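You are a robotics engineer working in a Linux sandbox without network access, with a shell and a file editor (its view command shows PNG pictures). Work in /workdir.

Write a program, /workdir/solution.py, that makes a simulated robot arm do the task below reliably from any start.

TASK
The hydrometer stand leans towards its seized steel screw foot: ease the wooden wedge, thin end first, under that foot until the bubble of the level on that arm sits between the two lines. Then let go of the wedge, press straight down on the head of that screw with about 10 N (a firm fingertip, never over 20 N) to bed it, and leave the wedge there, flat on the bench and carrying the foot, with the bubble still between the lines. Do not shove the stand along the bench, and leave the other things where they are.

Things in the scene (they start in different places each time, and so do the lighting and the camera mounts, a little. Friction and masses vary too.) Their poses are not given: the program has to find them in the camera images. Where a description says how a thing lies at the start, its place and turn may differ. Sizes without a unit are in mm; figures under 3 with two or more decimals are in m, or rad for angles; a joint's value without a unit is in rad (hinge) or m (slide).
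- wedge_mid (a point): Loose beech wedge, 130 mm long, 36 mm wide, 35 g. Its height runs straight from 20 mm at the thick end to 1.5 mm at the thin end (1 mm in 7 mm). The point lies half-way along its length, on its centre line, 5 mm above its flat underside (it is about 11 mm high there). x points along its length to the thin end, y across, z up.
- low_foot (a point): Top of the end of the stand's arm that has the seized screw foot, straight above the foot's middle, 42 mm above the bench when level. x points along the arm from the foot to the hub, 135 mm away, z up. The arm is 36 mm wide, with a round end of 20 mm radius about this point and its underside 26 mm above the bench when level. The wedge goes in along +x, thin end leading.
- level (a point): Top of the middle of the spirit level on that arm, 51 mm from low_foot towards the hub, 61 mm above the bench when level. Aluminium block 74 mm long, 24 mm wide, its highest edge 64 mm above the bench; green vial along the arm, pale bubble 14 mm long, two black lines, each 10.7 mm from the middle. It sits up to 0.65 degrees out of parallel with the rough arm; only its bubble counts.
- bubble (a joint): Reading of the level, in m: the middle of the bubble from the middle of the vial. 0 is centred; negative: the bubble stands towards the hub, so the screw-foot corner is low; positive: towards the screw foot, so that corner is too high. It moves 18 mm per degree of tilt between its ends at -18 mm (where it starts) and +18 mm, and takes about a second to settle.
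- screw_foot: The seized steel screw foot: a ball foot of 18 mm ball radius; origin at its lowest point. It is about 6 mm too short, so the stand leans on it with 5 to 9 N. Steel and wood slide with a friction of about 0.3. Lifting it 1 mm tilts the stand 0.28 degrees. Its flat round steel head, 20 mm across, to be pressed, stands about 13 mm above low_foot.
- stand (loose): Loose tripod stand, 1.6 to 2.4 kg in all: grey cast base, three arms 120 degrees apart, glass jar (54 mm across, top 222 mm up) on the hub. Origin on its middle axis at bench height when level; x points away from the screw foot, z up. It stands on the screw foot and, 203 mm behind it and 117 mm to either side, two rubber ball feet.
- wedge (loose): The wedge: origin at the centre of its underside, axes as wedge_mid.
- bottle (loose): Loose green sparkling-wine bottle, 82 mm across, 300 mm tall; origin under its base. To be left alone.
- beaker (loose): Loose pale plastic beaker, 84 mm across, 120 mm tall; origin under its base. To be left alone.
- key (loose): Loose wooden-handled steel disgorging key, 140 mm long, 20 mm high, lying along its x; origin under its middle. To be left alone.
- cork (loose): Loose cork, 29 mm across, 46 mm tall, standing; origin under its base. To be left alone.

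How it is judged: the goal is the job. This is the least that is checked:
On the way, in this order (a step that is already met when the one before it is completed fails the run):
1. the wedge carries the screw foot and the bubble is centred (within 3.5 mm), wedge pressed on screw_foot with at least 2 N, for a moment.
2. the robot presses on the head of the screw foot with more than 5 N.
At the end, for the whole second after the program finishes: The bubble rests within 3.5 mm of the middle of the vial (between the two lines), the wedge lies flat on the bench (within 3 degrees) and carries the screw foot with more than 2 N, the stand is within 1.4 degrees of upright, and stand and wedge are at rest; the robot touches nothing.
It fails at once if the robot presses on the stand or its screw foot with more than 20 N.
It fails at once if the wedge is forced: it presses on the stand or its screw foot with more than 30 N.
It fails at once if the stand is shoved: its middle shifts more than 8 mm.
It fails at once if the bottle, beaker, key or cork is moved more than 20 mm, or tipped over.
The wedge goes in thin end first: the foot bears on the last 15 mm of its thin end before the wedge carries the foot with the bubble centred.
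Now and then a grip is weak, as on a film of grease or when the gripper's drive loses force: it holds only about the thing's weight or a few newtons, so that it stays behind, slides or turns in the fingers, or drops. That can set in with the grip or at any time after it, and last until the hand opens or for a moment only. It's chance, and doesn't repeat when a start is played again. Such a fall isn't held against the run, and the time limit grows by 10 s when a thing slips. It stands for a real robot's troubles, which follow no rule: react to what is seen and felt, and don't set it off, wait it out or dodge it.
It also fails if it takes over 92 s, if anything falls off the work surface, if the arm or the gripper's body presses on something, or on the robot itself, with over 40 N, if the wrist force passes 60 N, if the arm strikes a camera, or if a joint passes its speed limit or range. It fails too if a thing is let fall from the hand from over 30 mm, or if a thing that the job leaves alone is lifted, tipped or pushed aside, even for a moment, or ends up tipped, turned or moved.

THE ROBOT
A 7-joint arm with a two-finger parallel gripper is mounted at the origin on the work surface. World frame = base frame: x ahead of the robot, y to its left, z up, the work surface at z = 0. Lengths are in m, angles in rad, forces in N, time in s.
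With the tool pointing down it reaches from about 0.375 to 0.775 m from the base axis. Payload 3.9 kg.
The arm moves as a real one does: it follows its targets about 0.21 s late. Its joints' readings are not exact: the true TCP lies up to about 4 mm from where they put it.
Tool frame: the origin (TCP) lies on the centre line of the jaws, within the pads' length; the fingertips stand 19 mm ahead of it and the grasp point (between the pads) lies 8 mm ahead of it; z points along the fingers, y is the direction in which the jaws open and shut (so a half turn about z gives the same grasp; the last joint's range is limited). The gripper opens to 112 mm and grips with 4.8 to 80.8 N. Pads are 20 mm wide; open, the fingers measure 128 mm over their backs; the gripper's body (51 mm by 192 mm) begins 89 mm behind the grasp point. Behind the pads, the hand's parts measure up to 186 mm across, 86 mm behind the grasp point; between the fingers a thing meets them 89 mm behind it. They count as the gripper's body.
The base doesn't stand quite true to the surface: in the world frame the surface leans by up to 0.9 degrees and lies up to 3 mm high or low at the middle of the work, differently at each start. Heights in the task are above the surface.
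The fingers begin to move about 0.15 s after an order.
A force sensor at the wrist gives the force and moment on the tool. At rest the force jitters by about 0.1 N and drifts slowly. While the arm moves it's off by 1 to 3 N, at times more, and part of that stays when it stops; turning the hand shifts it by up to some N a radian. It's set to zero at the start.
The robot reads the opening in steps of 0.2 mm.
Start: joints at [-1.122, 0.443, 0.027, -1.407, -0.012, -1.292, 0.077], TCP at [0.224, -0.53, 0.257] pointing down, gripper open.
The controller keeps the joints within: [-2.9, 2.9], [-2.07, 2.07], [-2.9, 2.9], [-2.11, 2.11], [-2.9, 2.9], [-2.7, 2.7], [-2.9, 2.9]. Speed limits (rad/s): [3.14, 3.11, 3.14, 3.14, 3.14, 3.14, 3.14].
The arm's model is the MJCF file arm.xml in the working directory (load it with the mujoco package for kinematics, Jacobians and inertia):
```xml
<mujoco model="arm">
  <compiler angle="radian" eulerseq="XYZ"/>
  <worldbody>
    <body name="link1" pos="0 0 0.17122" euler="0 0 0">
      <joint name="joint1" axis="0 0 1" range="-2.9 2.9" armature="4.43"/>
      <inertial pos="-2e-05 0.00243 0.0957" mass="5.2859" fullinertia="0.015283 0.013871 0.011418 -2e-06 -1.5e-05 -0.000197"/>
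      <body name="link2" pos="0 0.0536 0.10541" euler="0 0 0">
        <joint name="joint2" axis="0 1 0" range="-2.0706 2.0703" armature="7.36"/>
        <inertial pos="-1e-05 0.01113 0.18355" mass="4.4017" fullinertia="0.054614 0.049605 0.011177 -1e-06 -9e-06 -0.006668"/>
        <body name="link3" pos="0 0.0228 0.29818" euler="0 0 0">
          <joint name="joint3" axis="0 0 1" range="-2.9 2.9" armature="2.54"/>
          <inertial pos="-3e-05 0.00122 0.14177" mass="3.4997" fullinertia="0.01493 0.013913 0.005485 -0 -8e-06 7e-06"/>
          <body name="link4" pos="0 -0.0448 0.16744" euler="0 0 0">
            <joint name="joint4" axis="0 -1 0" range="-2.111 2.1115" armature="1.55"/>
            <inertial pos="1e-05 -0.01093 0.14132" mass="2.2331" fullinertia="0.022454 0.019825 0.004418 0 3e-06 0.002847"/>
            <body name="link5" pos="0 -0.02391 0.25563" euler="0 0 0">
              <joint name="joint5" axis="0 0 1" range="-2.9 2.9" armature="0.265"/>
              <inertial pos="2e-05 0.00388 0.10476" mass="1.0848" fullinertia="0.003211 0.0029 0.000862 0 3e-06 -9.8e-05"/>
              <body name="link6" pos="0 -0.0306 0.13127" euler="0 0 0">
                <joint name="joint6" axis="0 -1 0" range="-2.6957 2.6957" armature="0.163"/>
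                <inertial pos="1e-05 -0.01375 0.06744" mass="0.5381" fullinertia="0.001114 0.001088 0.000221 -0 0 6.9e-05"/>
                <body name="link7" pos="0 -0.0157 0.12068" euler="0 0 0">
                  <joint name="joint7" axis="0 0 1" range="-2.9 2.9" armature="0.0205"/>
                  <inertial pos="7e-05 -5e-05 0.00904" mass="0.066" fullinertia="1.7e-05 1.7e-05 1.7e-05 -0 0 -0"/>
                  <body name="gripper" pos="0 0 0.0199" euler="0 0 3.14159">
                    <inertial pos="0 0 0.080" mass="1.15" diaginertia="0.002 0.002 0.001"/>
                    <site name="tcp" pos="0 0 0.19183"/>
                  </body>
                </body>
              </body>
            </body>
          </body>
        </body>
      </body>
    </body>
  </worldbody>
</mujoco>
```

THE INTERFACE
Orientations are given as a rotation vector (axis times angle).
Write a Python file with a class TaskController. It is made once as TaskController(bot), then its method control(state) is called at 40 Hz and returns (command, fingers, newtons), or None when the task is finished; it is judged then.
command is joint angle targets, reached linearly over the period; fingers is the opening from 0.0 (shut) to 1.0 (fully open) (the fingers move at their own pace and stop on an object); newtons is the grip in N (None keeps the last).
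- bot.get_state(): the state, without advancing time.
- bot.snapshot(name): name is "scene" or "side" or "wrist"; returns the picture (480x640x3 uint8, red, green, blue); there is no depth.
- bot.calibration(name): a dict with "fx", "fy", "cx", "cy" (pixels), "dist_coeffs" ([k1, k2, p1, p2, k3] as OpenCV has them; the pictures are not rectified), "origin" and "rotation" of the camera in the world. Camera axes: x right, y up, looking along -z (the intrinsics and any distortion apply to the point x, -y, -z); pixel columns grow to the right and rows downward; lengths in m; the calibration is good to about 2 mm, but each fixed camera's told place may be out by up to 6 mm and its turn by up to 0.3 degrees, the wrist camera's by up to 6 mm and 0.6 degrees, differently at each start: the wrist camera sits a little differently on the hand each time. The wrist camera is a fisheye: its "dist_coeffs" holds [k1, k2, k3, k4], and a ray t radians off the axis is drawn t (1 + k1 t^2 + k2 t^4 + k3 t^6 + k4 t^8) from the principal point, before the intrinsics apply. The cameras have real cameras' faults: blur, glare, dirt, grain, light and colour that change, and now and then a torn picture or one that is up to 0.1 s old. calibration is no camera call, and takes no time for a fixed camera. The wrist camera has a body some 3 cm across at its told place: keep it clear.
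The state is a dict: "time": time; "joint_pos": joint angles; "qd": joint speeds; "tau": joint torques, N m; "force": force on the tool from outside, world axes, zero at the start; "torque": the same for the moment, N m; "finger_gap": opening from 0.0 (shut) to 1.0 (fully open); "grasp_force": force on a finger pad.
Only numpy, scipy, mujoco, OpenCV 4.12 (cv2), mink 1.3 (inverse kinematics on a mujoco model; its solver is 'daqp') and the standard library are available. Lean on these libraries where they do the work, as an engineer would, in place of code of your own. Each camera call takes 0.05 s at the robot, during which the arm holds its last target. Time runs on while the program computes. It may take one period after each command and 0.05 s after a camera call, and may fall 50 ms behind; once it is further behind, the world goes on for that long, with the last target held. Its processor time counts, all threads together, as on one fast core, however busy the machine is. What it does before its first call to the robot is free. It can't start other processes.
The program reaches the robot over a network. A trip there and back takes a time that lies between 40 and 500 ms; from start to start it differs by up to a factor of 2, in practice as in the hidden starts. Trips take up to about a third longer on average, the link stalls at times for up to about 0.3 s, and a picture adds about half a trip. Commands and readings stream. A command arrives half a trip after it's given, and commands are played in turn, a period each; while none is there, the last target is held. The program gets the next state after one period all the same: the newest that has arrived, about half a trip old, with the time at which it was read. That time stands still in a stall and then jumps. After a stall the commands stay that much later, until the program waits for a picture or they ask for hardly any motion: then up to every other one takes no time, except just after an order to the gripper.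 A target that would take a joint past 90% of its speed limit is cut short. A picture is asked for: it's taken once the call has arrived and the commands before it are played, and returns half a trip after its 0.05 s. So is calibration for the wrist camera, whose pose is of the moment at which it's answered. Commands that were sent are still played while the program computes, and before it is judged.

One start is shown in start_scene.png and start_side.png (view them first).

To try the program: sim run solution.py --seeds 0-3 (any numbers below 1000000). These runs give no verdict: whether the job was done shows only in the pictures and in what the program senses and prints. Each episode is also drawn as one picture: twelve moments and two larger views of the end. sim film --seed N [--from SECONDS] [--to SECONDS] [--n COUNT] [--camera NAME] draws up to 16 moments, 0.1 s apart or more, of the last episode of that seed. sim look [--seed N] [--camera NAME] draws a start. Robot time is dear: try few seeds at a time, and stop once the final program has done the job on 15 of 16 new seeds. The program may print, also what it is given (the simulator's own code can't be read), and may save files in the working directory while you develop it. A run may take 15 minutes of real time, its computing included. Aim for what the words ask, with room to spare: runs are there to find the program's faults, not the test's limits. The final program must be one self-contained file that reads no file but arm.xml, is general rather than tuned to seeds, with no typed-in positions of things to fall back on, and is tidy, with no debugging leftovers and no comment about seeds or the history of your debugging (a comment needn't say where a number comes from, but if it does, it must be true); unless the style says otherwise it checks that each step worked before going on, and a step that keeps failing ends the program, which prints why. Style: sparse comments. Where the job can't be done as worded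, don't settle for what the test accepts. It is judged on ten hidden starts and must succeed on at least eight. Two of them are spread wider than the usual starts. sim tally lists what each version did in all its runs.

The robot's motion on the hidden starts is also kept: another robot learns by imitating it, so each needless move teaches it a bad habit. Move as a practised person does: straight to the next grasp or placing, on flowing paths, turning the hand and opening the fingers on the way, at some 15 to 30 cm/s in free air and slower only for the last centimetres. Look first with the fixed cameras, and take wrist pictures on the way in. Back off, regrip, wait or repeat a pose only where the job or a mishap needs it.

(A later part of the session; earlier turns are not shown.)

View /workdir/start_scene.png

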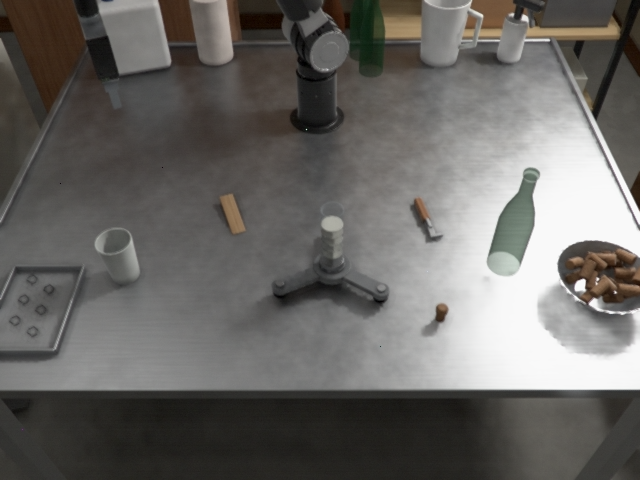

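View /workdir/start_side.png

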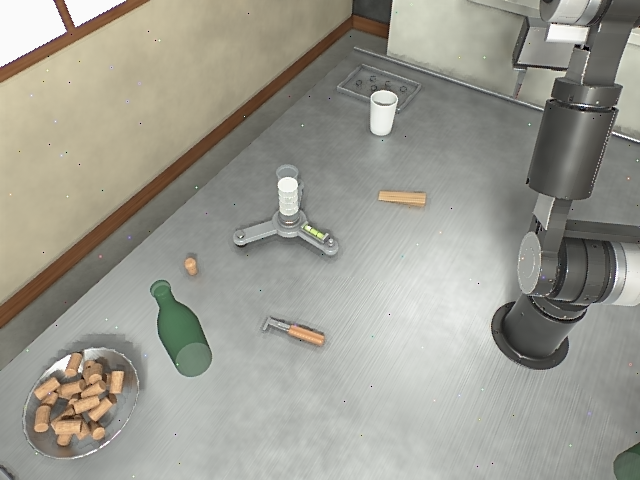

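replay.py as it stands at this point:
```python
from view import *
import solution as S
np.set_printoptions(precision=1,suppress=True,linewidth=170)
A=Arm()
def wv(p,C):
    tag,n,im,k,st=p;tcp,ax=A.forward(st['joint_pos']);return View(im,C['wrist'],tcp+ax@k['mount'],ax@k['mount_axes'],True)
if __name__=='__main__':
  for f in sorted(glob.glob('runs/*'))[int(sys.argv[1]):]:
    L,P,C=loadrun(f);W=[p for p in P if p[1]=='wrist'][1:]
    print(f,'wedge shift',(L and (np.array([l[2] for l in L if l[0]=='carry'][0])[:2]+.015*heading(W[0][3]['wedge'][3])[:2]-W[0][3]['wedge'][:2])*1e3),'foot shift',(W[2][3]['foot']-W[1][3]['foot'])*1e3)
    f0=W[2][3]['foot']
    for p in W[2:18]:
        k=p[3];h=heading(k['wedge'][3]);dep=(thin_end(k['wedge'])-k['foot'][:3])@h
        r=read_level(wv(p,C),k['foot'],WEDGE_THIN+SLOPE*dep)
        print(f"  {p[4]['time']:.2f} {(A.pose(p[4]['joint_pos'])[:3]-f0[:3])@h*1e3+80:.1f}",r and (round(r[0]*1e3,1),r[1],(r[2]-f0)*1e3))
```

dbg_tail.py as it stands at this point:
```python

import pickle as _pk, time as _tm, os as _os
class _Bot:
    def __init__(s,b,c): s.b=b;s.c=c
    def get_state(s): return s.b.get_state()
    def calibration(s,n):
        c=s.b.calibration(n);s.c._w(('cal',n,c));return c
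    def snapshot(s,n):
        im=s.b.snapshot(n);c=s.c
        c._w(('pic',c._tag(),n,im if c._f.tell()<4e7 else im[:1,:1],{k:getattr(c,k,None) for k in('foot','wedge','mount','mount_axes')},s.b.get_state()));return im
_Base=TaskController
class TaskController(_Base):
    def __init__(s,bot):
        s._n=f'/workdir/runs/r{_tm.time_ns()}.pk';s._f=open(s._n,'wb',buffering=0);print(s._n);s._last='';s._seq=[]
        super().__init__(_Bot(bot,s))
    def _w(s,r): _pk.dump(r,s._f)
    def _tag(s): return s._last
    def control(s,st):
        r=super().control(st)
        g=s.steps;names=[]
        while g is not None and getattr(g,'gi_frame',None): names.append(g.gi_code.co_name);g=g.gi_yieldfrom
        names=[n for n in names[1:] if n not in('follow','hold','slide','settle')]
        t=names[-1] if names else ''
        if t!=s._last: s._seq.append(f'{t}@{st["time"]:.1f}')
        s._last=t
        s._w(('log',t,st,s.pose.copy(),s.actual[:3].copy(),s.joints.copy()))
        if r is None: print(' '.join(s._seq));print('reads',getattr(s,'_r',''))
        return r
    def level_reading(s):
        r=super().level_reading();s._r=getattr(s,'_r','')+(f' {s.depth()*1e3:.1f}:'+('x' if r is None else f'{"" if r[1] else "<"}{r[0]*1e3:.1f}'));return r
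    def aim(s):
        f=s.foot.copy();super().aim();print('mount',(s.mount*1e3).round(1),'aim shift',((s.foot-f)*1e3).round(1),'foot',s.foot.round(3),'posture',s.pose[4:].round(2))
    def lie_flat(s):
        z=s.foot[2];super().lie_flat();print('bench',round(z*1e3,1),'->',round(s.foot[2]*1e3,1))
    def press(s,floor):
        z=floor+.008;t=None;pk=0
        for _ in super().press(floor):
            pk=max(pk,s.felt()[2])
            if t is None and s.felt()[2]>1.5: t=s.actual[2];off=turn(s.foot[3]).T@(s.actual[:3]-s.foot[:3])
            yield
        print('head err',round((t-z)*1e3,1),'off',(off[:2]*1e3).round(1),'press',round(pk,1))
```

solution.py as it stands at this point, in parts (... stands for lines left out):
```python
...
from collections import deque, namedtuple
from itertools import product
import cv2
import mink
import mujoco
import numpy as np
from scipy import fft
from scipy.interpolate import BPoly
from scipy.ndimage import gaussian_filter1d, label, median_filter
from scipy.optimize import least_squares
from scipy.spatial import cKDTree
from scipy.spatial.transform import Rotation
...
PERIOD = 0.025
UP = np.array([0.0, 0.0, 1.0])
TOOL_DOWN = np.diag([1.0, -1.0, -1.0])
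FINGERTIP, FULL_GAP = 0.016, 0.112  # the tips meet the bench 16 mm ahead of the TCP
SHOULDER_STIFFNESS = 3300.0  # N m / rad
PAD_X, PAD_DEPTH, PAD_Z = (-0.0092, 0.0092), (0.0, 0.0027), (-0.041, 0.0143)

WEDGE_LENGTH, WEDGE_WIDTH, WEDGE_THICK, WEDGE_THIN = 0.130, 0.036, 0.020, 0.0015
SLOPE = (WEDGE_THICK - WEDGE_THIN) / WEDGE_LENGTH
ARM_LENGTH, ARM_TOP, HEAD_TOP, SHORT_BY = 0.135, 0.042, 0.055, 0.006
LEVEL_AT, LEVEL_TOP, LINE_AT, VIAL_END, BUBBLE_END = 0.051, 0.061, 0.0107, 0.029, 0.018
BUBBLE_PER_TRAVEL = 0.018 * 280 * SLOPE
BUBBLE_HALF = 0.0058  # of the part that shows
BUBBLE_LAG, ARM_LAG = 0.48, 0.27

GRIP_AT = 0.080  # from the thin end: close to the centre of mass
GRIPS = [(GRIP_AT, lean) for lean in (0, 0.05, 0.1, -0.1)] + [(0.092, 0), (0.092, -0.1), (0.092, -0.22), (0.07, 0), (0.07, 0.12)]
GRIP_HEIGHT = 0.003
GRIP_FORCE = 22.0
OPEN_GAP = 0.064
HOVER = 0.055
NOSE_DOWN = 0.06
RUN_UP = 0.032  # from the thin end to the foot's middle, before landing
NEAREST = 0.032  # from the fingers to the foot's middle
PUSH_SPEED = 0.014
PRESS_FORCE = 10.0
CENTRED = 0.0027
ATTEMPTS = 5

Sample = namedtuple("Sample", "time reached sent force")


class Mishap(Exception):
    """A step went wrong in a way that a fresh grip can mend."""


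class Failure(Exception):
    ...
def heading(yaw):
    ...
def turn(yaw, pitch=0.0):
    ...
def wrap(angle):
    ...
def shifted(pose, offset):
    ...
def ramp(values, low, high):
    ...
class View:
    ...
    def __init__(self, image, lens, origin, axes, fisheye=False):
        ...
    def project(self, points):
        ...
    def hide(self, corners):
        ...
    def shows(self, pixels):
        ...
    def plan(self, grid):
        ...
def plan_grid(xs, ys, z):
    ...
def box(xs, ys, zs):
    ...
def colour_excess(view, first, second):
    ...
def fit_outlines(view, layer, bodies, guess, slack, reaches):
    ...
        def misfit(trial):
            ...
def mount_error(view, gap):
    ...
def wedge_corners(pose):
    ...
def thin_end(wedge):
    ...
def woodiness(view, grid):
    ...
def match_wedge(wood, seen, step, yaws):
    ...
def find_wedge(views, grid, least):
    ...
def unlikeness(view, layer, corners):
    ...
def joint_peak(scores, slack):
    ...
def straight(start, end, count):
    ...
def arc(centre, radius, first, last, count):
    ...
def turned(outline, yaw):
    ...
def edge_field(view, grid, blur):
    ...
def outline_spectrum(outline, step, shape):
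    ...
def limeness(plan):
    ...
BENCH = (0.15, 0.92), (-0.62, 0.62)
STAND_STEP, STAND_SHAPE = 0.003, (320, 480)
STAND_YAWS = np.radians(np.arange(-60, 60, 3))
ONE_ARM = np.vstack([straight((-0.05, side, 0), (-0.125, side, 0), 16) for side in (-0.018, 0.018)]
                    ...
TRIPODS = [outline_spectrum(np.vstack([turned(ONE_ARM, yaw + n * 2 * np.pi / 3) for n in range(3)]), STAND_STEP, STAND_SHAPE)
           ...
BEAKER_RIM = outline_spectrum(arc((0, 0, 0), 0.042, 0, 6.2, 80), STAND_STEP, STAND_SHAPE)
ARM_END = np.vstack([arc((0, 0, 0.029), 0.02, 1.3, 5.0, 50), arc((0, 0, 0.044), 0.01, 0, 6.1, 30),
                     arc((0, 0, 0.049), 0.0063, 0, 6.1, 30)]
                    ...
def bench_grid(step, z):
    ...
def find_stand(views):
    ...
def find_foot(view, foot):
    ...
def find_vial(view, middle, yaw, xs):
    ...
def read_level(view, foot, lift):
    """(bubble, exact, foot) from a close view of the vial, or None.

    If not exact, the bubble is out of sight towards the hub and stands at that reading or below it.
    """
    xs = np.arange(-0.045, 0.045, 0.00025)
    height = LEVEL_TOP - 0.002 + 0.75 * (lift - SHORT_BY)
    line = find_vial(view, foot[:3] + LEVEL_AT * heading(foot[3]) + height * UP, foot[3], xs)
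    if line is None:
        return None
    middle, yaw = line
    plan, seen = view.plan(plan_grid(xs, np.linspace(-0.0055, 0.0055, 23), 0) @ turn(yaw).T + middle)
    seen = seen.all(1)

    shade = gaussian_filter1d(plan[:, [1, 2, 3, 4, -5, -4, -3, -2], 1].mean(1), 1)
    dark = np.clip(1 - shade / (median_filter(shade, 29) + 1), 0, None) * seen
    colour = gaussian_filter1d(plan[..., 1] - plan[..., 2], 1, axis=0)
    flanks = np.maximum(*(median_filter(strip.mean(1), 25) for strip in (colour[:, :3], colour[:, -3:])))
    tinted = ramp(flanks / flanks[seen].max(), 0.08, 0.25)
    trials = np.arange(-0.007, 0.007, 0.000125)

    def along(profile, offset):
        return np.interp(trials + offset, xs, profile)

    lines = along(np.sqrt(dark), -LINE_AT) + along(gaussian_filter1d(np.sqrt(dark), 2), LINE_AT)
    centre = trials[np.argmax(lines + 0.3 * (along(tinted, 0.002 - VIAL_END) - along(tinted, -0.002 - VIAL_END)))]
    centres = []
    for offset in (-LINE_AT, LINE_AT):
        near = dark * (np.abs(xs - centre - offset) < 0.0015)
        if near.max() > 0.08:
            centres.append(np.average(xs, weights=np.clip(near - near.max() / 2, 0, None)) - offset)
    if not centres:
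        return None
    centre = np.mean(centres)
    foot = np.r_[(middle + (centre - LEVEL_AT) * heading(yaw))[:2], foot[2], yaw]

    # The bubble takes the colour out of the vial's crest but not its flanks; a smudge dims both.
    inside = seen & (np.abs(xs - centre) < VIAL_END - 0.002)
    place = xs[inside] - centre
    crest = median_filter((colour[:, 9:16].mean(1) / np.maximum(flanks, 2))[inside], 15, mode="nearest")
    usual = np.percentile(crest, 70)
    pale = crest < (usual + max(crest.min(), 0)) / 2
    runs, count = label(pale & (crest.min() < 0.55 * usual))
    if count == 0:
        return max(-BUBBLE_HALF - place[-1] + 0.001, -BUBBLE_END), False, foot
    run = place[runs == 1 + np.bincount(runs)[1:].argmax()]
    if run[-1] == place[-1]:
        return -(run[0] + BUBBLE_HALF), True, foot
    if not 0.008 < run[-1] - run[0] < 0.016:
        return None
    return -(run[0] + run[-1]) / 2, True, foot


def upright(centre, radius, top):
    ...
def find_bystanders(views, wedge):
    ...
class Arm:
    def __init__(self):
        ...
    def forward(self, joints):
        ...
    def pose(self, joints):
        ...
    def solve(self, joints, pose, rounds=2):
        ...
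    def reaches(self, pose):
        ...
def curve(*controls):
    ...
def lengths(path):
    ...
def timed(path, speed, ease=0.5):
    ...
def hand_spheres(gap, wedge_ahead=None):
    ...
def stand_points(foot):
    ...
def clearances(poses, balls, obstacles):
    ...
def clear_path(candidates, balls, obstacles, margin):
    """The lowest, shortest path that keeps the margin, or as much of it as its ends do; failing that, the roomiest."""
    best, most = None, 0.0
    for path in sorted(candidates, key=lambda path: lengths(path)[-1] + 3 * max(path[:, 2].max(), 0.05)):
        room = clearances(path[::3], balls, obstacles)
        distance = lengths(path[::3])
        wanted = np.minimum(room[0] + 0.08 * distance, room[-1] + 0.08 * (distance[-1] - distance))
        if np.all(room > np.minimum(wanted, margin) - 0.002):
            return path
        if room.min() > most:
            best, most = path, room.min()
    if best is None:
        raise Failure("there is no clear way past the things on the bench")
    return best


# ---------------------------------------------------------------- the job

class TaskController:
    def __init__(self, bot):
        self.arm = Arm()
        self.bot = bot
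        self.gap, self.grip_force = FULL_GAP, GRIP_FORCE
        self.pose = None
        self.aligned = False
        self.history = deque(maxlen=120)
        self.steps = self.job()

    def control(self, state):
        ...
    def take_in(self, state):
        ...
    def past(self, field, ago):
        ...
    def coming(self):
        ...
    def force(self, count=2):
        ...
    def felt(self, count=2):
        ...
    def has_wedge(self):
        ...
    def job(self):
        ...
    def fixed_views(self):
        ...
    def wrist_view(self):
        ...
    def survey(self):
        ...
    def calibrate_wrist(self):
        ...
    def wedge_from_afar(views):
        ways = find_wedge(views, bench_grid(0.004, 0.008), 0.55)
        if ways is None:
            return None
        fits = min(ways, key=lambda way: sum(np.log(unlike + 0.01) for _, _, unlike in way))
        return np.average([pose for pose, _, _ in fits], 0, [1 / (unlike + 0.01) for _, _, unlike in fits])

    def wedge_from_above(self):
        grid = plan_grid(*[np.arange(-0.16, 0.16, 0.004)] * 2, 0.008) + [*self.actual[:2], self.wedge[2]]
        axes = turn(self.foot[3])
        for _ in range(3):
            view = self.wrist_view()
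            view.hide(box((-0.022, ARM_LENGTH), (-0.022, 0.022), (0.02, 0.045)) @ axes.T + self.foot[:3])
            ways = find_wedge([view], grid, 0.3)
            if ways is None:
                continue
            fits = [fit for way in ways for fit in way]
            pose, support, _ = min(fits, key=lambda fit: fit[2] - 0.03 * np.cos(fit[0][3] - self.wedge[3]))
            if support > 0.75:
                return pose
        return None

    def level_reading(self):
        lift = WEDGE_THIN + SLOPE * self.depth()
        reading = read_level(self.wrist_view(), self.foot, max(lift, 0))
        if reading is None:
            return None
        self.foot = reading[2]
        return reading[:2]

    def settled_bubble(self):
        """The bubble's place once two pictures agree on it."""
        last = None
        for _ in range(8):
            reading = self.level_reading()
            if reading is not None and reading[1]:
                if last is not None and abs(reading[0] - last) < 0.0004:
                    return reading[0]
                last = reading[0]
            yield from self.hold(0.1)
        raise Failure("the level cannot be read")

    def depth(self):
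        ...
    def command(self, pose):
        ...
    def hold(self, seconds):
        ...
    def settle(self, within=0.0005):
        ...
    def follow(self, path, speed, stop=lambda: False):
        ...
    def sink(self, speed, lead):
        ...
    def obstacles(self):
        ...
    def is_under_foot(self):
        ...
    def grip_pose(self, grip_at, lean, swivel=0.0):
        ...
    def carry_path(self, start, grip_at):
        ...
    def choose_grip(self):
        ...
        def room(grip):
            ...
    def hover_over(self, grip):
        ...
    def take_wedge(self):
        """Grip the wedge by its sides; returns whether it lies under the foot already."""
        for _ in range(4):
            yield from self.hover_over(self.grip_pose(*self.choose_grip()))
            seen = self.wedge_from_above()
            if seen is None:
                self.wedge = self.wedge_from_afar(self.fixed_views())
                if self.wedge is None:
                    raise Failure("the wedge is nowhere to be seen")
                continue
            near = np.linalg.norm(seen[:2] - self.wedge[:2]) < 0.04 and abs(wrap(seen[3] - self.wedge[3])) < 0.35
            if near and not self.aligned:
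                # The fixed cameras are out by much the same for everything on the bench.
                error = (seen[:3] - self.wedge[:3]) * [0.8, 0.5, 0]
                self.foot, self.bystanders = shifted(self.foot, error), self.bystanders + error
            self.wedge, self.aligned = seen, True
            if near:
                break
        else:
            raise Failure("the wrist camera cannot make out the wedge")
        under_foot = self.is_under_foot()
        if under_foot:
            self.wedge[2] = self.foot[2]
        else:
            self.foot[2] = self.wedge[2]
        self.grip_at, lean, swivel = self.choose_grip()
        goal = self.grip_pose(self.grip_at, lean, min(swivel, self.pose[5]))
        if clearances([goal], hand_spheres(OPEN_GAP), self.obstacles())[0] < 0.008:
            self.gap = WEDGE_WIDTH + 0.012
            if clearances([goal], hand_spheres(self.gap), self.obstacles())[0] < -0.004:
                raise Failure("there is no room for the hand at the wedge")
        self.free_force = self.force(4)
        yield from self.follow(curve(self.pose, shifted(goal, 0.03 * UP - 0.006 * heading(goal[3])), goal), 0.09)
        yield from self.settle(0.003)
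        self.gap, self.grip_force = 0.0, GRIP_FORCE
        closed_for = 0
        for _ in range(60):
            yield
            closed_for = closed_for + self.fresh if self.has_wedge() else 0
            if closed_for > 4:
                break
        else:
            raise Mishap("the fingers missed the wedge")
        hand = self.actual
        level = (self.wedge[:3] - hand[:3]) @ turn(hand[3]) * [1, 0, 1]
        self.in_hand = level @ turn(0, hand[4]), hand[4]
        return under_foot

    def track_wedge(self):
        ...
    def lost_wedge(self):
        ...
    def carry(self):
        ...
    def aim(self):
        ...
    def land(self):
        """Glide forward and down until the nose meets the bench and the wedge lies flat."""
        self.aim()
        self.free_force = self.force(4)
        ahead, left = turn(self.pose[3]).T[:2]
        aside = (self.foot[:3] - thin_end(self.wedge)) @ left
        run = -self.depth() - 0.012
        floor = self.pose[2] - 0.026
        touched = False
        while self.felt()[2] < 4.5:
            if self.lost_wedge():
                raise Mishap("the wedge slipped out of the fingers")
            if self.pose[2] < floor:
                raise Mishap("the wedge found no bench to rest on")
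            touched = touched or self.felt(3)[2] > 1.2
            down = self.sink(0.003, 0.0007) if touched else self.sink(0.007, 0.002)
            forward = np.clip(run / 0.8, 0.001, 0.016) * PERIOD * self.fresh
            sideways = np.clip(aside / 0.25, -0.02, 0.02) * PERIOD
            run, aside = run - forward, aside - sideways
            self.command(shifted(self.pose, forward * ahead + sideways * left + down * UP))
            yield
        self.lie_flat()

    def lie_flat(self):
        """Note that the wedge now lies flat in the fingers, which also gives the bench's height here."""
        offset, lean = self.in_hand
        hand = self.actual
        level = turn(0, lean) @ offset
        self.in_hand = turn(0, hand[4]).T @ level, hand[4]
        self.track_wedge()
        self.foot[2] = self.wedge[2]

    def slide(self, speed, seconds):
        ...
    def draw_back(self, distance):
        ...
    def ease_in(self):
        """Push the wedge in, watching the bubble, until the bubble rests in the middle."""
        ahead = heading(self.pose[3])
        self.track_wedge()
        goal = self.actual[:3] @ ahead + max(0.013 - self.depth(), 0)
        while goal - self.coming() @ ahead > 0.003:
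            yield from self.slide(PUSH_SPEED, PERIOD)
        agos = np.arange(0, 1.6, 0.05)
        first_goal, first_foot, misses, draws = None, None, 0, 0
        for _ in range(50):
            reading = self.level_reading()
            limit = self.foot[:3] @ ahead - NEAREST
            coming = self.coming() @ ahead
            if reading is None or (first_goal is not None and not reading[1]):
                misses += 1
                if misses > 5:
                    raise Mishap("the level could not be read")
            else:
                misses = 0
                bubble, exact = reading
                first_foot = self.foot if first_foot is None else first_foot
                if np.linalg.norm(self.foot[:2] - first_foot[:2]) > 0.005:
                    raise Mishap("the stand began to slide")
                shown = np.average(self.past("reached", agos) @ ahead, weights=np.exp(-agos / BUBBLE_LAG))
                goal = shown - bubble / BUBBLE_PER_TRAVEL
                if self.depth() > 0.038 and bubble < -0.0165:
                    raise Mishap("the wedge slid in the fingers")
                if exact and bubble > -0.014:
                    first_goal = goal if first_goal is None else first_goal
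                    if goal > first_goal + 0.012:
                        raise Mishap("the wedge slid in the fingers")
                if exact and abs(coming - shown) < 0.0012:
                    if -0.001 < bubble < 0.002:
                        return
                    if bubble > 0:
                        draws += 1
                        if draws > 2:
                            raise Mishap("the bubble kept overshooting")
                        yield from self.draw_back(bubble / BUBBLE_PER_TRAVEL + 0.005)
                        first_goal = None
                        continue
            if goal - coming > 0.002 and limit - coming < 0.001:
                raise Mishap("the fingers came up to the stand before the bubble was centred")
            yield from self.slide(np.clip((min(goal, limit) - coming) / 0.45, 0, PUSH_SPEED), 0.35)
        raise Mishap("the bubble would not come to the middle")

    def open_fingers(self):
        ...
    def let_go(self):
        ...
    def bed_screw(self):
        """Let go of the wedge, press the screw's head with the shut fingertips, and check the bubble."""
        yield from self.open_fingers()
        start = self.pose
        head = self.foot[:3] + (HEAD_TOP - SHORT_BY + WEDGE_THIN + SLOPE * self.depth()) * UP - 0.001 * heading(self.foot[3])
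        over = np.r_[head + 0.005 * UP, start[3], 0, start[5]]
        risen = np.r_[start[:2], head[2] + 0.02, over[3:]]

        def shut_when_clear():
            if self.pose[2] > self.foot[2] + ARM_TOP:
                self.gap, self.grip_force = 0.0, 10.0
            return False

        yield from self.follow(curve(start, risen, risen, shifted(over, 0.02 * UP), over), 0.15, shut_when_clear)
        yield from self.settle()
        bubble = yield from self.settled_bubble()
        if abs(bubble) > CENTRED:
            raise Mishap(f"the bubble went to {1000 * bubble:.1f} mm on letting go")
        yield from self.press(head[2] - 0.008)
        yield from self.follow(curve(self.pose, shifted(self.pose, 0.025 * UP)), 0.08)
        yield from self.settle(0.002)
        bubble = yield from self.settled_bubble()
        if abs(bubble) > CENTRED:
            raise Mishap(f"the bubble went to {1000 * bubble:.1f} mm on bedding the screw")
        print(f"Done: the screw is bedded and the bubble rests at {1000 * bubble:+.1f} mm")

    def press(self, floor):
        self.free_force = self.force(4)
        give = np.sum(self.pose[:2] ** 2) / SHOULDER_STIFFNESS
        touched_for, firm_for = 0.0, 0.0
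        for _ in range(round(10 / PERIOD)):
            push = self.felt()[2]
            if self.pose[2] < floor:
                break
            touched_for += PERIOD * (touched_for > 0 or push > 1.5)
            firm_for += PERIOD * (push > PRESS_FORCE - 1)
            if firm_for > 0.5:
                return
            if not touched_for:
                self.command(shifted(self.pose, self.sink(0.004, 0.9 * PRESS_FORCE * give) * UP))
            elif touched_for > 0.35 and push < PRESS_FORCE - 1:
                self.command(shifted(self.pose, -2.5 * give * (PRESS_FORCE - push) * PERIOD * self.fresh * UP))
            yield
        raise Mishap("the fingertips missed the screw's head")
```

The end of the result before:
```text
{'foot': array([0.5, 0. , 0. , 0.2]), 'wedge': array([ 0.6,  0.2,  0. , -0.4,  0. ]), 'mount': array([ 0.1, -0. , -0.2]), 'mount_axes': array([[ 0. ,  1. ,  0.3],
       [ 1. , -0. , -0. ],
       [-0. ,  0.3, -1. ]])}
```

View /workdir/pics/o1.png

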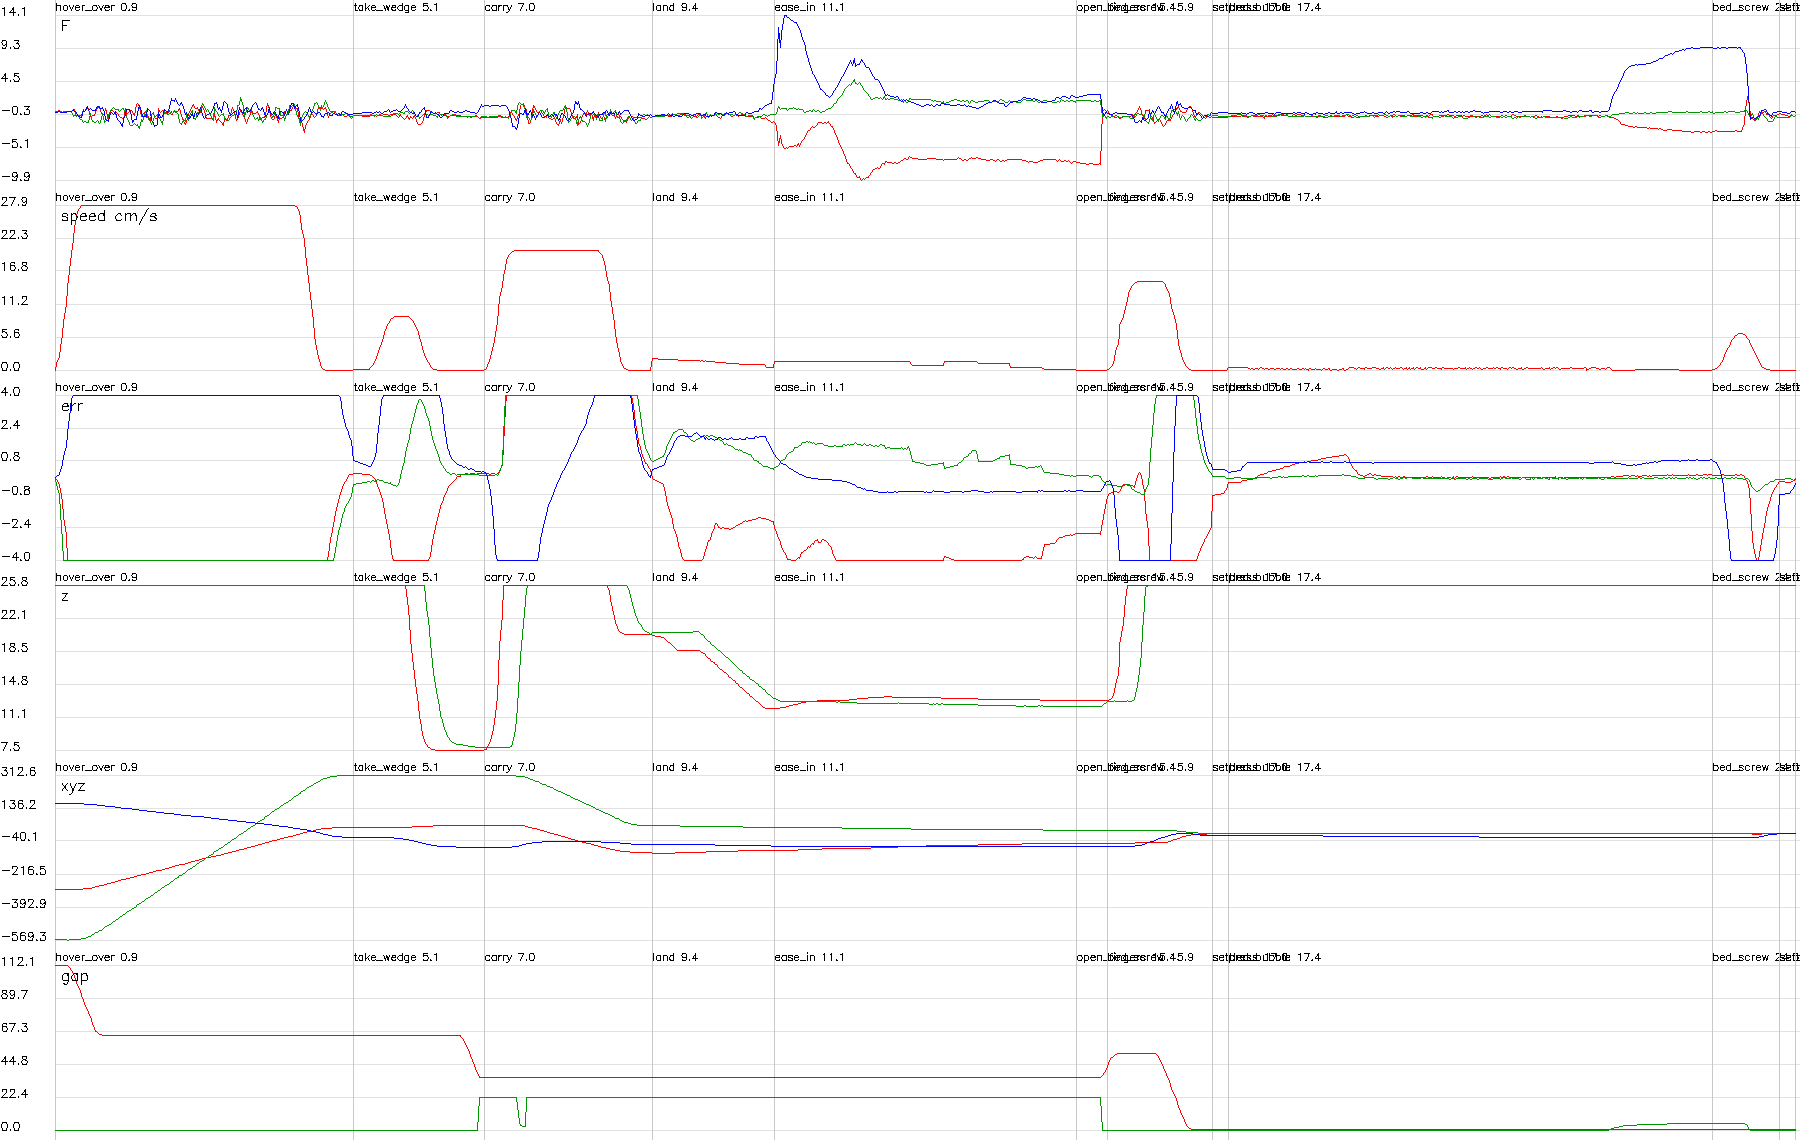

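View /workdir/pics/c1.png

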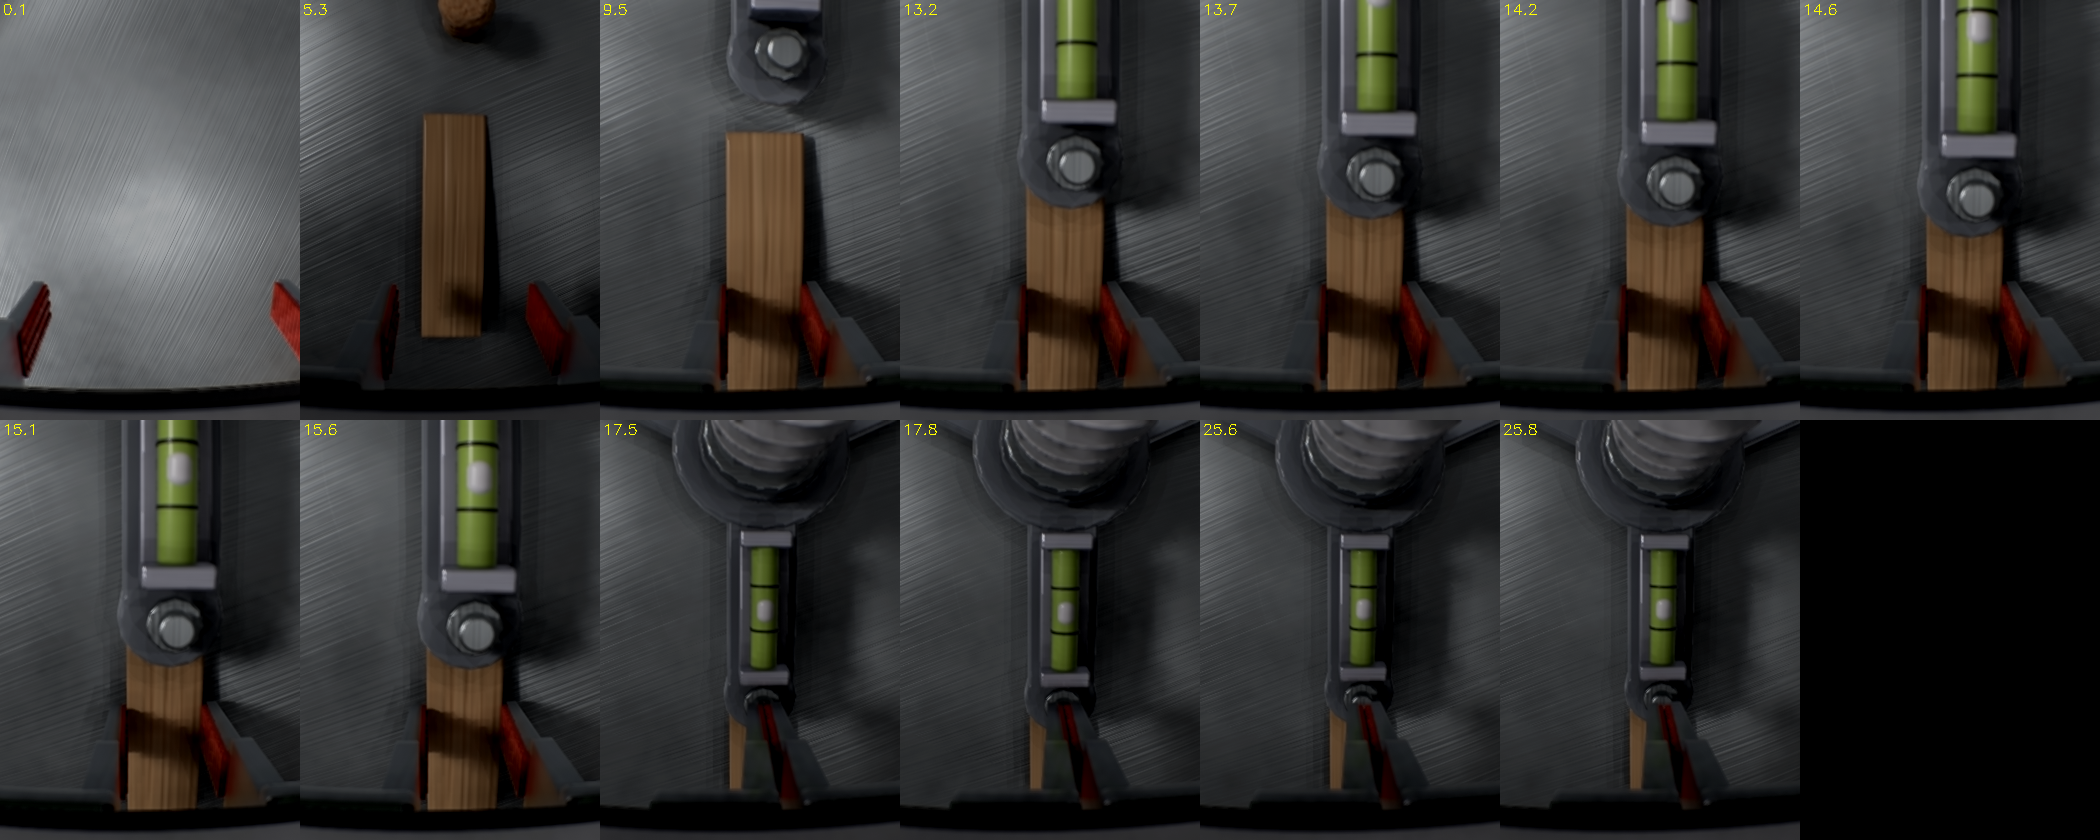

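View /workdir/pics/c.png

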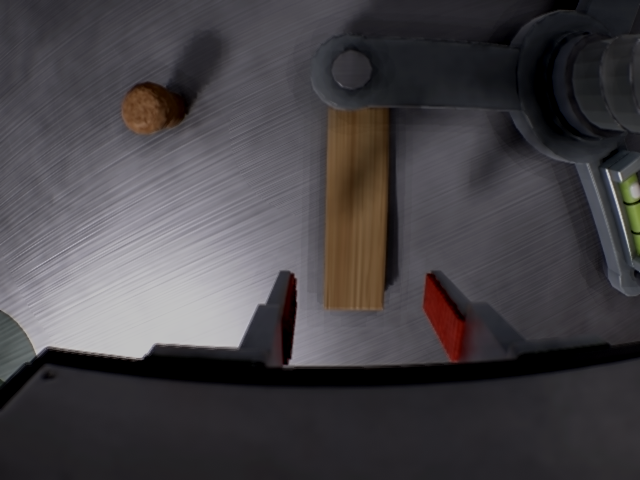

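```bash
cd /workdir; python - <<'E'
s=open('solution.py').read()
def rep(a,b):
    global s
    assert s.count(a)==1,a
    s=s.replace(a,b)
rep('''    foot = np.r_[(middle + (centre - LEVEL_AT) * heading(yaw))[:2], foot[2], yaw]
''','''    scale = 2 * LINE_AT / (2 * LINE_AT + centres[-1] - centres[0])
    top = view.origin[2] + scale * (middle[2] - view.origin[2]) if len(centres) == 2 else None
    foot = np.r_[(middle + (centre - LEVEL_AT) * heading(yaw))[:2], foot[2], yaw]
    global TOP; TOP=top
''')
open('sol_t.py','w').write(s)
E
cat > t7.py <<'E'
from replay import *
import sol_t
for f in sorted(glob.glob('runs/*')):
    L,P,C=loadrun(f);W=[p for p in P if p[1]=='wrist' and p[2].shape[0]>1][1:]
    if len(W)<3: continue
    p=W[0];out=[]
    for hid in (0,1):
        v=wv(p,C);w=p[3]['wedge'];v.hidden[380:]=1
        if hid: v.hidden[:150]=1
        grid=plan_grid(*[np.arange(-.16,.16,.004)]*2,.008)+[*A.pose(p[4]['joint_pos'])[:2],0]
        if hid: v.hidden[:150]=1
        ways=find_wedge([v],grid,.3);b=min([x[0] for x in ways],key=lambda f:f[2]-.03*np.cos(f[0][3]-w[3]));out.append(b[0])
    p=W[1];v=wv(p,C);h=A.pose(p[4]['joint_pos']);v.hidden[int(v.project(h[:3]+.02*heading(h[3]))[1]):]=1;w=p[3]['wedge']
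    w2,sup=fit_outlines(v,colour_excess(v,0,2),wedge_corners,w,[.004,.002,.004,.02,.04],(20,6,3))
    print(f[-8:],'hidden tip dxyz',(out[1]-out[0])[:3]*1e3,'| in hand tip',(thin_end(w2)-thin_end(w))@turn(w[3])*1e3,'mid',(w2-w)[:3]@turn(w[3])*1e3,round(sup,2),end=' | ')
    pr=[l for l in L if l[0]=='press']
    if pr:
        z=[l[3][2] for l in pr if l[1]['force'][2]-pr[0][1]['force'][2]>1.5][0];T=[]
        for p in W[-6:]:
            k=p[3];dep=(thin_end(k['wedge'])-k['foot'][:3])@heading(k['wedge'][3]);sol_t.read_level(wv(p,C),k['foot'],WEDGE_THIN+SLOPE*dep);T.append(np.nan if sol_t.TOP is None else sol_t.TOP-z)
        print(np.array(T)*1e3,end='')
    print()
E
python t7.py
```

```text
80654.pk hidden tip dxyz [-0.1  0.1 -0.3] | in hand tip [ 0.1  0.8 -1.9] mid [ 0.2  0.5 -0.9] 1.0 | 
50727.pk hidden tip dxyz [-0.2 -0.1 -0.4] | in hand tip [-0.2 -0.2 -1. ] mid [-0.2 -0.1 -0.7] 1.0 | 
06963.pk hidden tip dxyz [ 0.3 -0.   0.5] | in hand tip [ 0.3 -0.   1. ] mid [0.3 0.1 0.9] 1.0 | 
53189.pk hidden tip dxyz [0.6 0.1 1.1] | in hand tip [0.  0.5 2.1] mid [0.  0.6 1.8] 1.0 | 
51937.pk hidden tip dxyz [-0.3  0.1 -0.6] | in hand tip [ 1.2 -0.5 -0.8] mid [ 1.2 -0.5 -0.8] 1.0 | [4.7 4.5 4.7 5.1 5.5 5.6]
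25285.pk hidden tip dxyz [-0.4 -0.5 -1. ] | in hand tip [-1.  -0.2 -2.8] mid [-1.1  0.3 -3.8] 1.0 | [3.7 4.  4.5 4.1 5.6 4.9]
39423.pk hidden tip dxyz [-0.2  0.  -0.3] | in hand tip [-0.1 -0.4  0.7] mid [-0.1 -0.4  0.8] 1.0 | [3.9 4.  4.  4.4 4.7 4.3]
90874.pk hidden tip dxyz [0.2 0.  0.3] | in hand tip [ 0.2 -0.  -0.7] mid [ 0.2 -0.6 -0.9] 1.0 | [3.7 3.6 3.8 3.7 4.6 4.3]
85572.pk hidden tip dxyz [0.4 0.3 1. ] | in hand tip [ 0.2 -0.5  0.2] mid [ 0.2 -0.6 -0.1] 0.98 | [nan nan 4.1 4.1 5.2 4.9]
20300.pk hidden tip dxyz [-0.1  0.  -0.2] | in hand tip [ 0.6  0.2 -3.5] mid [ 0.6 -0.1 -2.8] 1.0 | [4.7 4.7 5.  4.7 5.4 4.9]
10358.pk hidden tip dxyz [0.3 0.5 1.1] | in hand tip [ 0.2 -0.6  1.1] mid [ 0.1 -0.3 -0.4] 1.0 | [5.2 4.8 4.8 4.9 5.5 4.8]
```

```bash
cd /workdir; python - <<'E'
s=open('solution.py').read()
def rep(a,b):
    global s
    assert s.count(a)==1,a
    s=s.replace(a,b)
def between(a,b,new):
    global s
    i=s.index(a);j=s.index(b,i);s=s[:i]+new+s[j:]
rep('''    """(bubble, exact, foot) from a close view of the vial, or None.

    If not exact, the bubble is out of sight towards the hub and stands at that reading or below it.
''','''    """A Reading from a close view of the vial, or None.

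    If it is not exact, the bubble is out of sight towards the hub and stands at that reading or below it.
    The height of the screw's head follows from the spacing of the lines, and is None unless both show.
''')
rep('''    foot = np.r_[(middle + (centre - LEVEL_AT) * heading(yaw))[:2], foot[2], yaw]
''','''    foot = np.r_[(middle + (centre - LEVEL_AT) * heading(yaw))[:2], foot[2], yaw]
    scale = 2 * LINE_AT / (2 * LINE_AT + centres[-1] - centres[0])
    head = view.origin[2] + scale * (middle[2] - view.origin[2]) - LINES_OVER_HEAD if len(centres) == 2 else None
''')
rep("return max(-BUBBLE_HALF - place[-1] + 0.001, -BUBBLE_END), False, foot","return Reading(max(-BUBBLE_HALF - place[-1] + 0.001, -BUBBLE_END), False, foot, head)")
rep("return -(run[0] + BUBBLE_HALF), True, foot","return Reading(-(run[0] + BUBBLE_HALF), True, foot, head)")
rep("return -(run[0] + run[-1]) / 2, True, foot","return Reading(-(run[0] + run[-1]) / 2, True, foot, head)")
rep("BUBBLE_LAG, ARM_LAG = 0.48, 0.27","LINES_OVER_HEAD = 0.0045\nBUBBLE_LAG, ARM_LAG = 0.52, 0.31")
rep('Sample = namedtuple(','Reading = namedtuple("Reading", "bubble exact foot head")\nSample = namedtuple(')
rep('''        self.foot = reading[2]
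        return reading[:2]
''','''        self.foot = reading.foot
        if reading.head is not None:
            self.head_heights.append(reading.head)
        return reading
''')
rep("        self.aligned = False\n","        self.aligned = False\n        self.head_heights = deque(maxlen=3)\n")
rep('''            if reading is not None and reading[1]:
                if last is not None and abs(reading[0] - last) < 0.0004:
                    return reading[0]
                last = reading[0]
''','''            if reading is not None and reading.exact:
                if last is not None and abs(reading.bubble - last) < 0.0005:
                    return reading.bubble
                last = reading.bubble
''')
rep("not reading[1]):","not reading.exact):")
rep("bubble, exact = reading\n","bubble, exact = reading.bubble, reading.exact\n")
rep("        yield from self.press(head[2] - 0.008)\n","        yield from self.press(np.median(self.head_heights) if self.head_heights else head[2])\n")
rep("        over = np.r_[head + 0.005 * UP, start[3], 0, start[5]]\n","        head[2] = max([head[2], *self.head_heights])\n        over = np.r_[head + 0.004 * UP, start[3], 0, start[5]]\n")
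rep("    def press(self, floor):\n",'    def press(self, head):\n        """Come down on the head at that height and hold the force for a moment."""\n')
rep('''            if self.pose[2] < floor:
                break
            touched_for''','''            if self.pose[2] < head - 0.008:
                break
            touched_for''')
rep('''                self.command(shifted(self.pose, self.sink(0.004, 0.9 * PRESS_FORCE * give) * UP))
''','''                lead = PRESS_FORCE * give + 0.4 * max(self.actual[2] - head - 0.002, 0)
                self.command(shifted(self.pose, self.sink(0.015, lead) * UP))
''')
between("    best, most = None, 0.0","# ---------------------------------------------------------------- the job",'''    best, least = None, np.inf
    for path in sorted(candidates, key=lambda path: lengths(path)[-1] + 3 * max(path[:, 2].max(), 0.05)):
        room = clearances(path[::3], balls, obstacles)
        distance = lengths(path[::3])
        wanted = np.minimum(room[0] + 0.08 * distance, room[-1] + 0.08 * (distance[-1] - distance))
        shortfall = np.max(np.minimum(wanted, margin) - room)
        if shortfall < 0.002:
            return path
        if shortfall < least and np.all(room > np.minimum(wanted - 0.006, 0.001)):
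            best, least = path, shortfall
    if best is None:
        raise Failure("there is no clear way past the things on the bench")
    return best


''')
between("        axes = turn(self.foot[3])\n        for _ in range(3):","            if ways is None:\n                continue",'''        hub = self.foot[:3] + ARM_LENGTH * heading(self.foot[3])
        for _ in range(3):
            view = self.wrist_view()
            for n in range(3):
                view.hide(box((-ARM_LENGTH - 0.026, 0), (-0.03, 0.03), (0.02, 0.045)) @ turn(self.foot[3] + n * 2 * np.pi / 3).T + hub)
            for pixel in view.project(self.bystanders[self.bystanders[:, 2] < 0.05]).astype(int).tolist():
                cv2.circle(view.hidden, pixel, 16, 1, -1)
            ways = find_wedge([view], grid, 0.2)
''')
rep('''        if under_foot:
            self.wedge[2] = self.foot[2]
        else:
            self.foot[2] = self.wedge[2]
''','''        self.foot[2] = self.wedge[2]
''')
open('solution.py','w').write(s)
d=open('dbg_tail.py').read()
d=d.replace("def press(s,floor):\n        z=floor+.008;","def press(s,floor):\n        z=floor;")
d=d.replace("        s._last=t\n","        if t!=s._last: s._t0=st['time']\n        s._last=t\n        if r is not None: r=s._inject(r,t,st['time']-s._t0)\n")
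d=d.replace("    def _tag(s)","    def _inject(s,r,tag,t): return r\n    def _tag(s)")
open('dbg_tail.py','w').write(d)
E
cat > inj.py <<'E'

_B3=TaskController
class TaskController(_B3):
    _done=False;_on=False;_n2=0
    def _inject(s,r,tag,t):
        if s._done: return r
        if s._on and r[1]>0 : s._done=True;return r
        loose=(r[0],.0385/FULL_GAP,r[2])
        if MODE=='drop' and tag=='carry' and t>1.0:
            s._on=True
            if t<1.35: return (r[0],.044/FULL_GAP,r[2]) if False else loose
        if MODE=='stay' and tag=='carry':
            s._on=True
            if t<.7: return loose
        if MODE=='push0' and tag=='ease_in': s._on=True;return loose
        if MODE=='push1' and tag=='ease_in' and s.depth()>.012: s._on=True;return loose
        return r
    def level_reading(s):
        r=super().level_reading()
        if MODE=='over' and r and r.exact and not s._done:
            if r.bubble>.0045: s._done=True
            else: return r._replace(bubble=max(r.bubble-.006,-.018))
        if MODE=='after' and r and r.exact and not s._done:
            if s._last=='ease_in': return r._replace(bubble=r.bubble+.0045)
            s._done=True
        return r
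E
run(){ (cat solution.py dbg_tail.py; echo "MODE='$1'"; cat inj.py) > dbg_$1.py; sim run dbg_$1.py --seeds $2; }
run drop 128; run push0 119; run over 8; run after 9
```

```text
seed 128: ran (38.21 s, 0.88 s of it while the program computed)
  peaks (forces smoothed over 0.04 s; joint_speed as a share of its limit): {'wrist_N': 11.99, 'joint_speed': 0.3}
  printed:
    /workdir/runs/r1799221610754927096.pk
    At 9.1 s the wedge slipped out of the fingers
    At 15.9 s the wedge slipped out of the fingers
    mount [  78.7  -20.1 -174.7] aim shift [-4.2 -3.   0.   0. ] foot [0.455 0.022 0.001 0.157] posture [ 0.06 -1.  ]
    bench 0.9 -> 0.8
    head err -0.0 off [-1.1 -1.7] press 9.7
    Done: the screw is bedded and the bubble rests at -0.2 mm
    hover_over@0.0 take_wedge@4.8 carry@6.8 open_fingers@9.1 hover_over@9.7 take_wedge@12.5 carry@14.6 open_fingers@15.9 hover_over@16.5 take_wedge@17.7 carry@19.7 land@21.5 ease_in@25.0 open_fingers@30.5 bed_screw@30.9 settled_bubble@32.4 press@32.6 bed_screw@35.4 settled_bubble@36.5 @36.8
    reads  3.2:<-2.1 8.4:<-4.9 8.5:<-6.0 11.6:<-9.4 15.1:-10.9 19.6:-6.7 24.3:-3.3 26.2:-1.1 26.6:-0.3 26.3:0.0 26.5:0.0 26.5:-0.3 26.5:-0.2
seed 128 drawn, picture: /workdir/pics/film_38_128.png
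1 run
seed 119: ran (40.24 s, 0.68 s of it while the program computed)
  peaks (forces smoothed over 0.04 s; joint_speed as a share of its limit): {'wrist_N': 29.67, 'joint_speed': 0.35}
  printed:
    /workdir/runs/r1799221640415805361.pk
    mount [  89.2  -18.4 -171.4] aim shift [ 0. -3.  0.  0.] foot [ 0.592 -0.017 -0.003 -0.262] posture [0.06 0.  ]
    bench -2.6 -> -1.6
    At 16.9 s the fingers came up to the stand before the bubble was centred
    At 24.4 s the wedge slid in the fingers
    head err 0.9 off [ 0.4 -2.3] press 9.5
    Done: the screw is bedded and the bubble rests at +0.0 mm
    hover_over@0.0 take_wedge@3.9 carry@5.9 land@8.1 ease_in@10.8 open_fingers@16.8 hover_over@17.2 take_wedge@18.3 ease_in@20.4 open_fingers@24.2 hover_over@24.7 take_wedge@25.9 ease_in@27.8 open_fingers@32.2 bed_screw@32.7 settled_bubble@34.1 press@34.3 bed_screw@37.5 settled_bubble@38.5 @38.8
    reads  5.5:x 10.3:-15.6 12.8:-15.6 17.2:-15.5 22.4:-16.1 27.1:-15.8 32.0:-15.9 36.6:-16.3 41.3:-15.4 45.7:-15.1 14.4:-17.2 14.3:-16.7 13.7:-16.2 19.4:-15.7 19.8:-16.5 26.1:-16.2 31.0:-16.5 35.6:-16.4 40.3:-16.5 12.8:<-18.0 12.8:<-17.8 12.8:-16.1 17.1:-16.1 22.2:-15.8 25.2:-13.1 30.8:-9.4 35.4:-6.5 40.2:-2.5 41.9:-0.7 42.4:0.1 42.3:0.0 42.7:-0.2 42.7:0.0
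seed 119 drawn, picture: /workdir/pics/film_39_119.png
1 run
seed 8: ran (31.25 s, 0.53 s of it while the program computed)
  peaks (forces smoothed over 0.04 s; joint_speed as a share of its limit): {'wrist_N': 18.65, 'joint_speed': 0.22}
  printed:
    /workdir/runs/r1799221676741519583.pk
    mount [  84.4  -15.3 -173.2] aim shift [-3.6  6.   0.   0. ] foot [0.472 0.119 0.001 0.576] posture [ 0.06 -0.4 ]
    bench 0.9 -> 0.8
    head err 1.2 off [-0.9 -0.1] press 9.6
    Done: the screw is bedded and the bubble rests at +0.9 mm
    hover_over@0.0 take_wedge@3.5 carry@5.4 land@7.8 ease_in@11.0 draw_back@17.8 ease_in@21.5 open_fingers@23.4 bed_screw@23.8 settled_bubble@25.3 press@25.5 bed_screw@28.6 settled_bubble@29.6 @29.8
    reads  4.1:<-8.5 10.4:<-12.6 13.8:-16.7 18.4:-14.5 23.4:-10.5 27.2:-7.0 31.7:-4.8 36.6:-0.4 41.1:3.1 42.6:5.6 42.9:5.9 43.5:-2.2 29.0:-5.5 31.5:-5.3 35.6:-1.5 37.0:0.3 36.5:1.0 36.9:1.0 37.1:0.8 37.1:0.9
seed 8 drawn, picture: /workdir/pics/film_40_8.png
1 run
seed 9: ran (64.39 s, 0.66 s of it while the program computed)
  peaks (forces smoothed over 0.04 s; joint_speed as a share of its limit): {'wrist_N': 18.82, 'joint_speed': 0.22}
  printed:
    /workdir/runs/r1799221704138706599.pk
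    mount [  82.7  -19.8 -173.3] aim shift [ 1.2 -1.8  0.   0. ] foot [0.499 0.052 0.001 0.209] posture [ 0.06 -0.4 ]
    bench 1.2 -> 1.1
    At 16.6 s the bubble went to -5.0 mm on letting go
    At 50.6 s the bubble would not come to the middle
    head err -0.0 off [-2.1  0. ] press 9.6
    Done: the screw is bedded and the bubble rests at +0.7 mm
    hover_over@0.0 take_wedge@3.2 carry@5.2 land@8.0 ease_in@11.1 open_fingers@14.3 bed_screw@14.7 settled_bubble@16.3 open_fingers@16.5 hover_over@17.2 take_wedge@18.4 ease_in@20.4 draw_back@22.7 ease_in@27.7 open_fingers@50.6 hover_over@50.9 take_wedge@52.0 ease_in@54.0 open_fingers@56.0 bed_screw@56.4 settled_bubble@57.9 press@58.2 bed_screw@61.7 settled_bubble@62.7 @62.9
    reads  4.2:<-7.7 10.1:-9.0 12.8:-6.0 13.5:-5.0 13.1:-4.9 13.2:-5.0 4.2:1.3 9.8:6.5 10.1:8.1 10.9:<3.9 -2.4:<3.1 -2.4:<3.2 -2.4:<3.0 -2.4:<3.2 -2.4:<3.2 -2.4:<3.2 -2.4:<3.2 -2.4:<3.2 -2.5:<3.3 -2.4:<3.2 -2.4:<3.2 -2.4:<3.2 -2.4:<3.2 -2.4:<3.2 -2.4:<3.2 -2.4:<3.2 -2.3:<3.2 -2.4:<3.2 -2.4:<3.2 -2.5:<3.2 -2.4:<3.1 -2.4:<3.2 -2.4:<3.2 -2.4:<3.2 -2.4:<3.2 -2.4:<3.2 -2.4:<3.2 -2.4:<3.2 -2.4:<3.2 -2.4:<3.2 -2.4:<3.2 -2.4:<3.2 -2.3:<3.2 -2.4:<3.2 -2.4:<3.2 -2.4:<3.2 -2.5:<3.2 -2.4:<3.1 -2.3:<3.2 -2.4:<3.2 -2.4:<3.2 -2.4:<3.2 -2.4:<3.2 -2.4:<3.2 -2.4:<3.2 -2.4:<3.2 18.9:-2.3 19.0:-2.3 18.8:-2.4 20.8:-1.5 22.0:-0.3 20.7:0.9 20.9:0.9 20.8:0.5 20.8:0.7
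seed 9 drawn, picture: /workdir/pics/film_41_9.png
1 run
```

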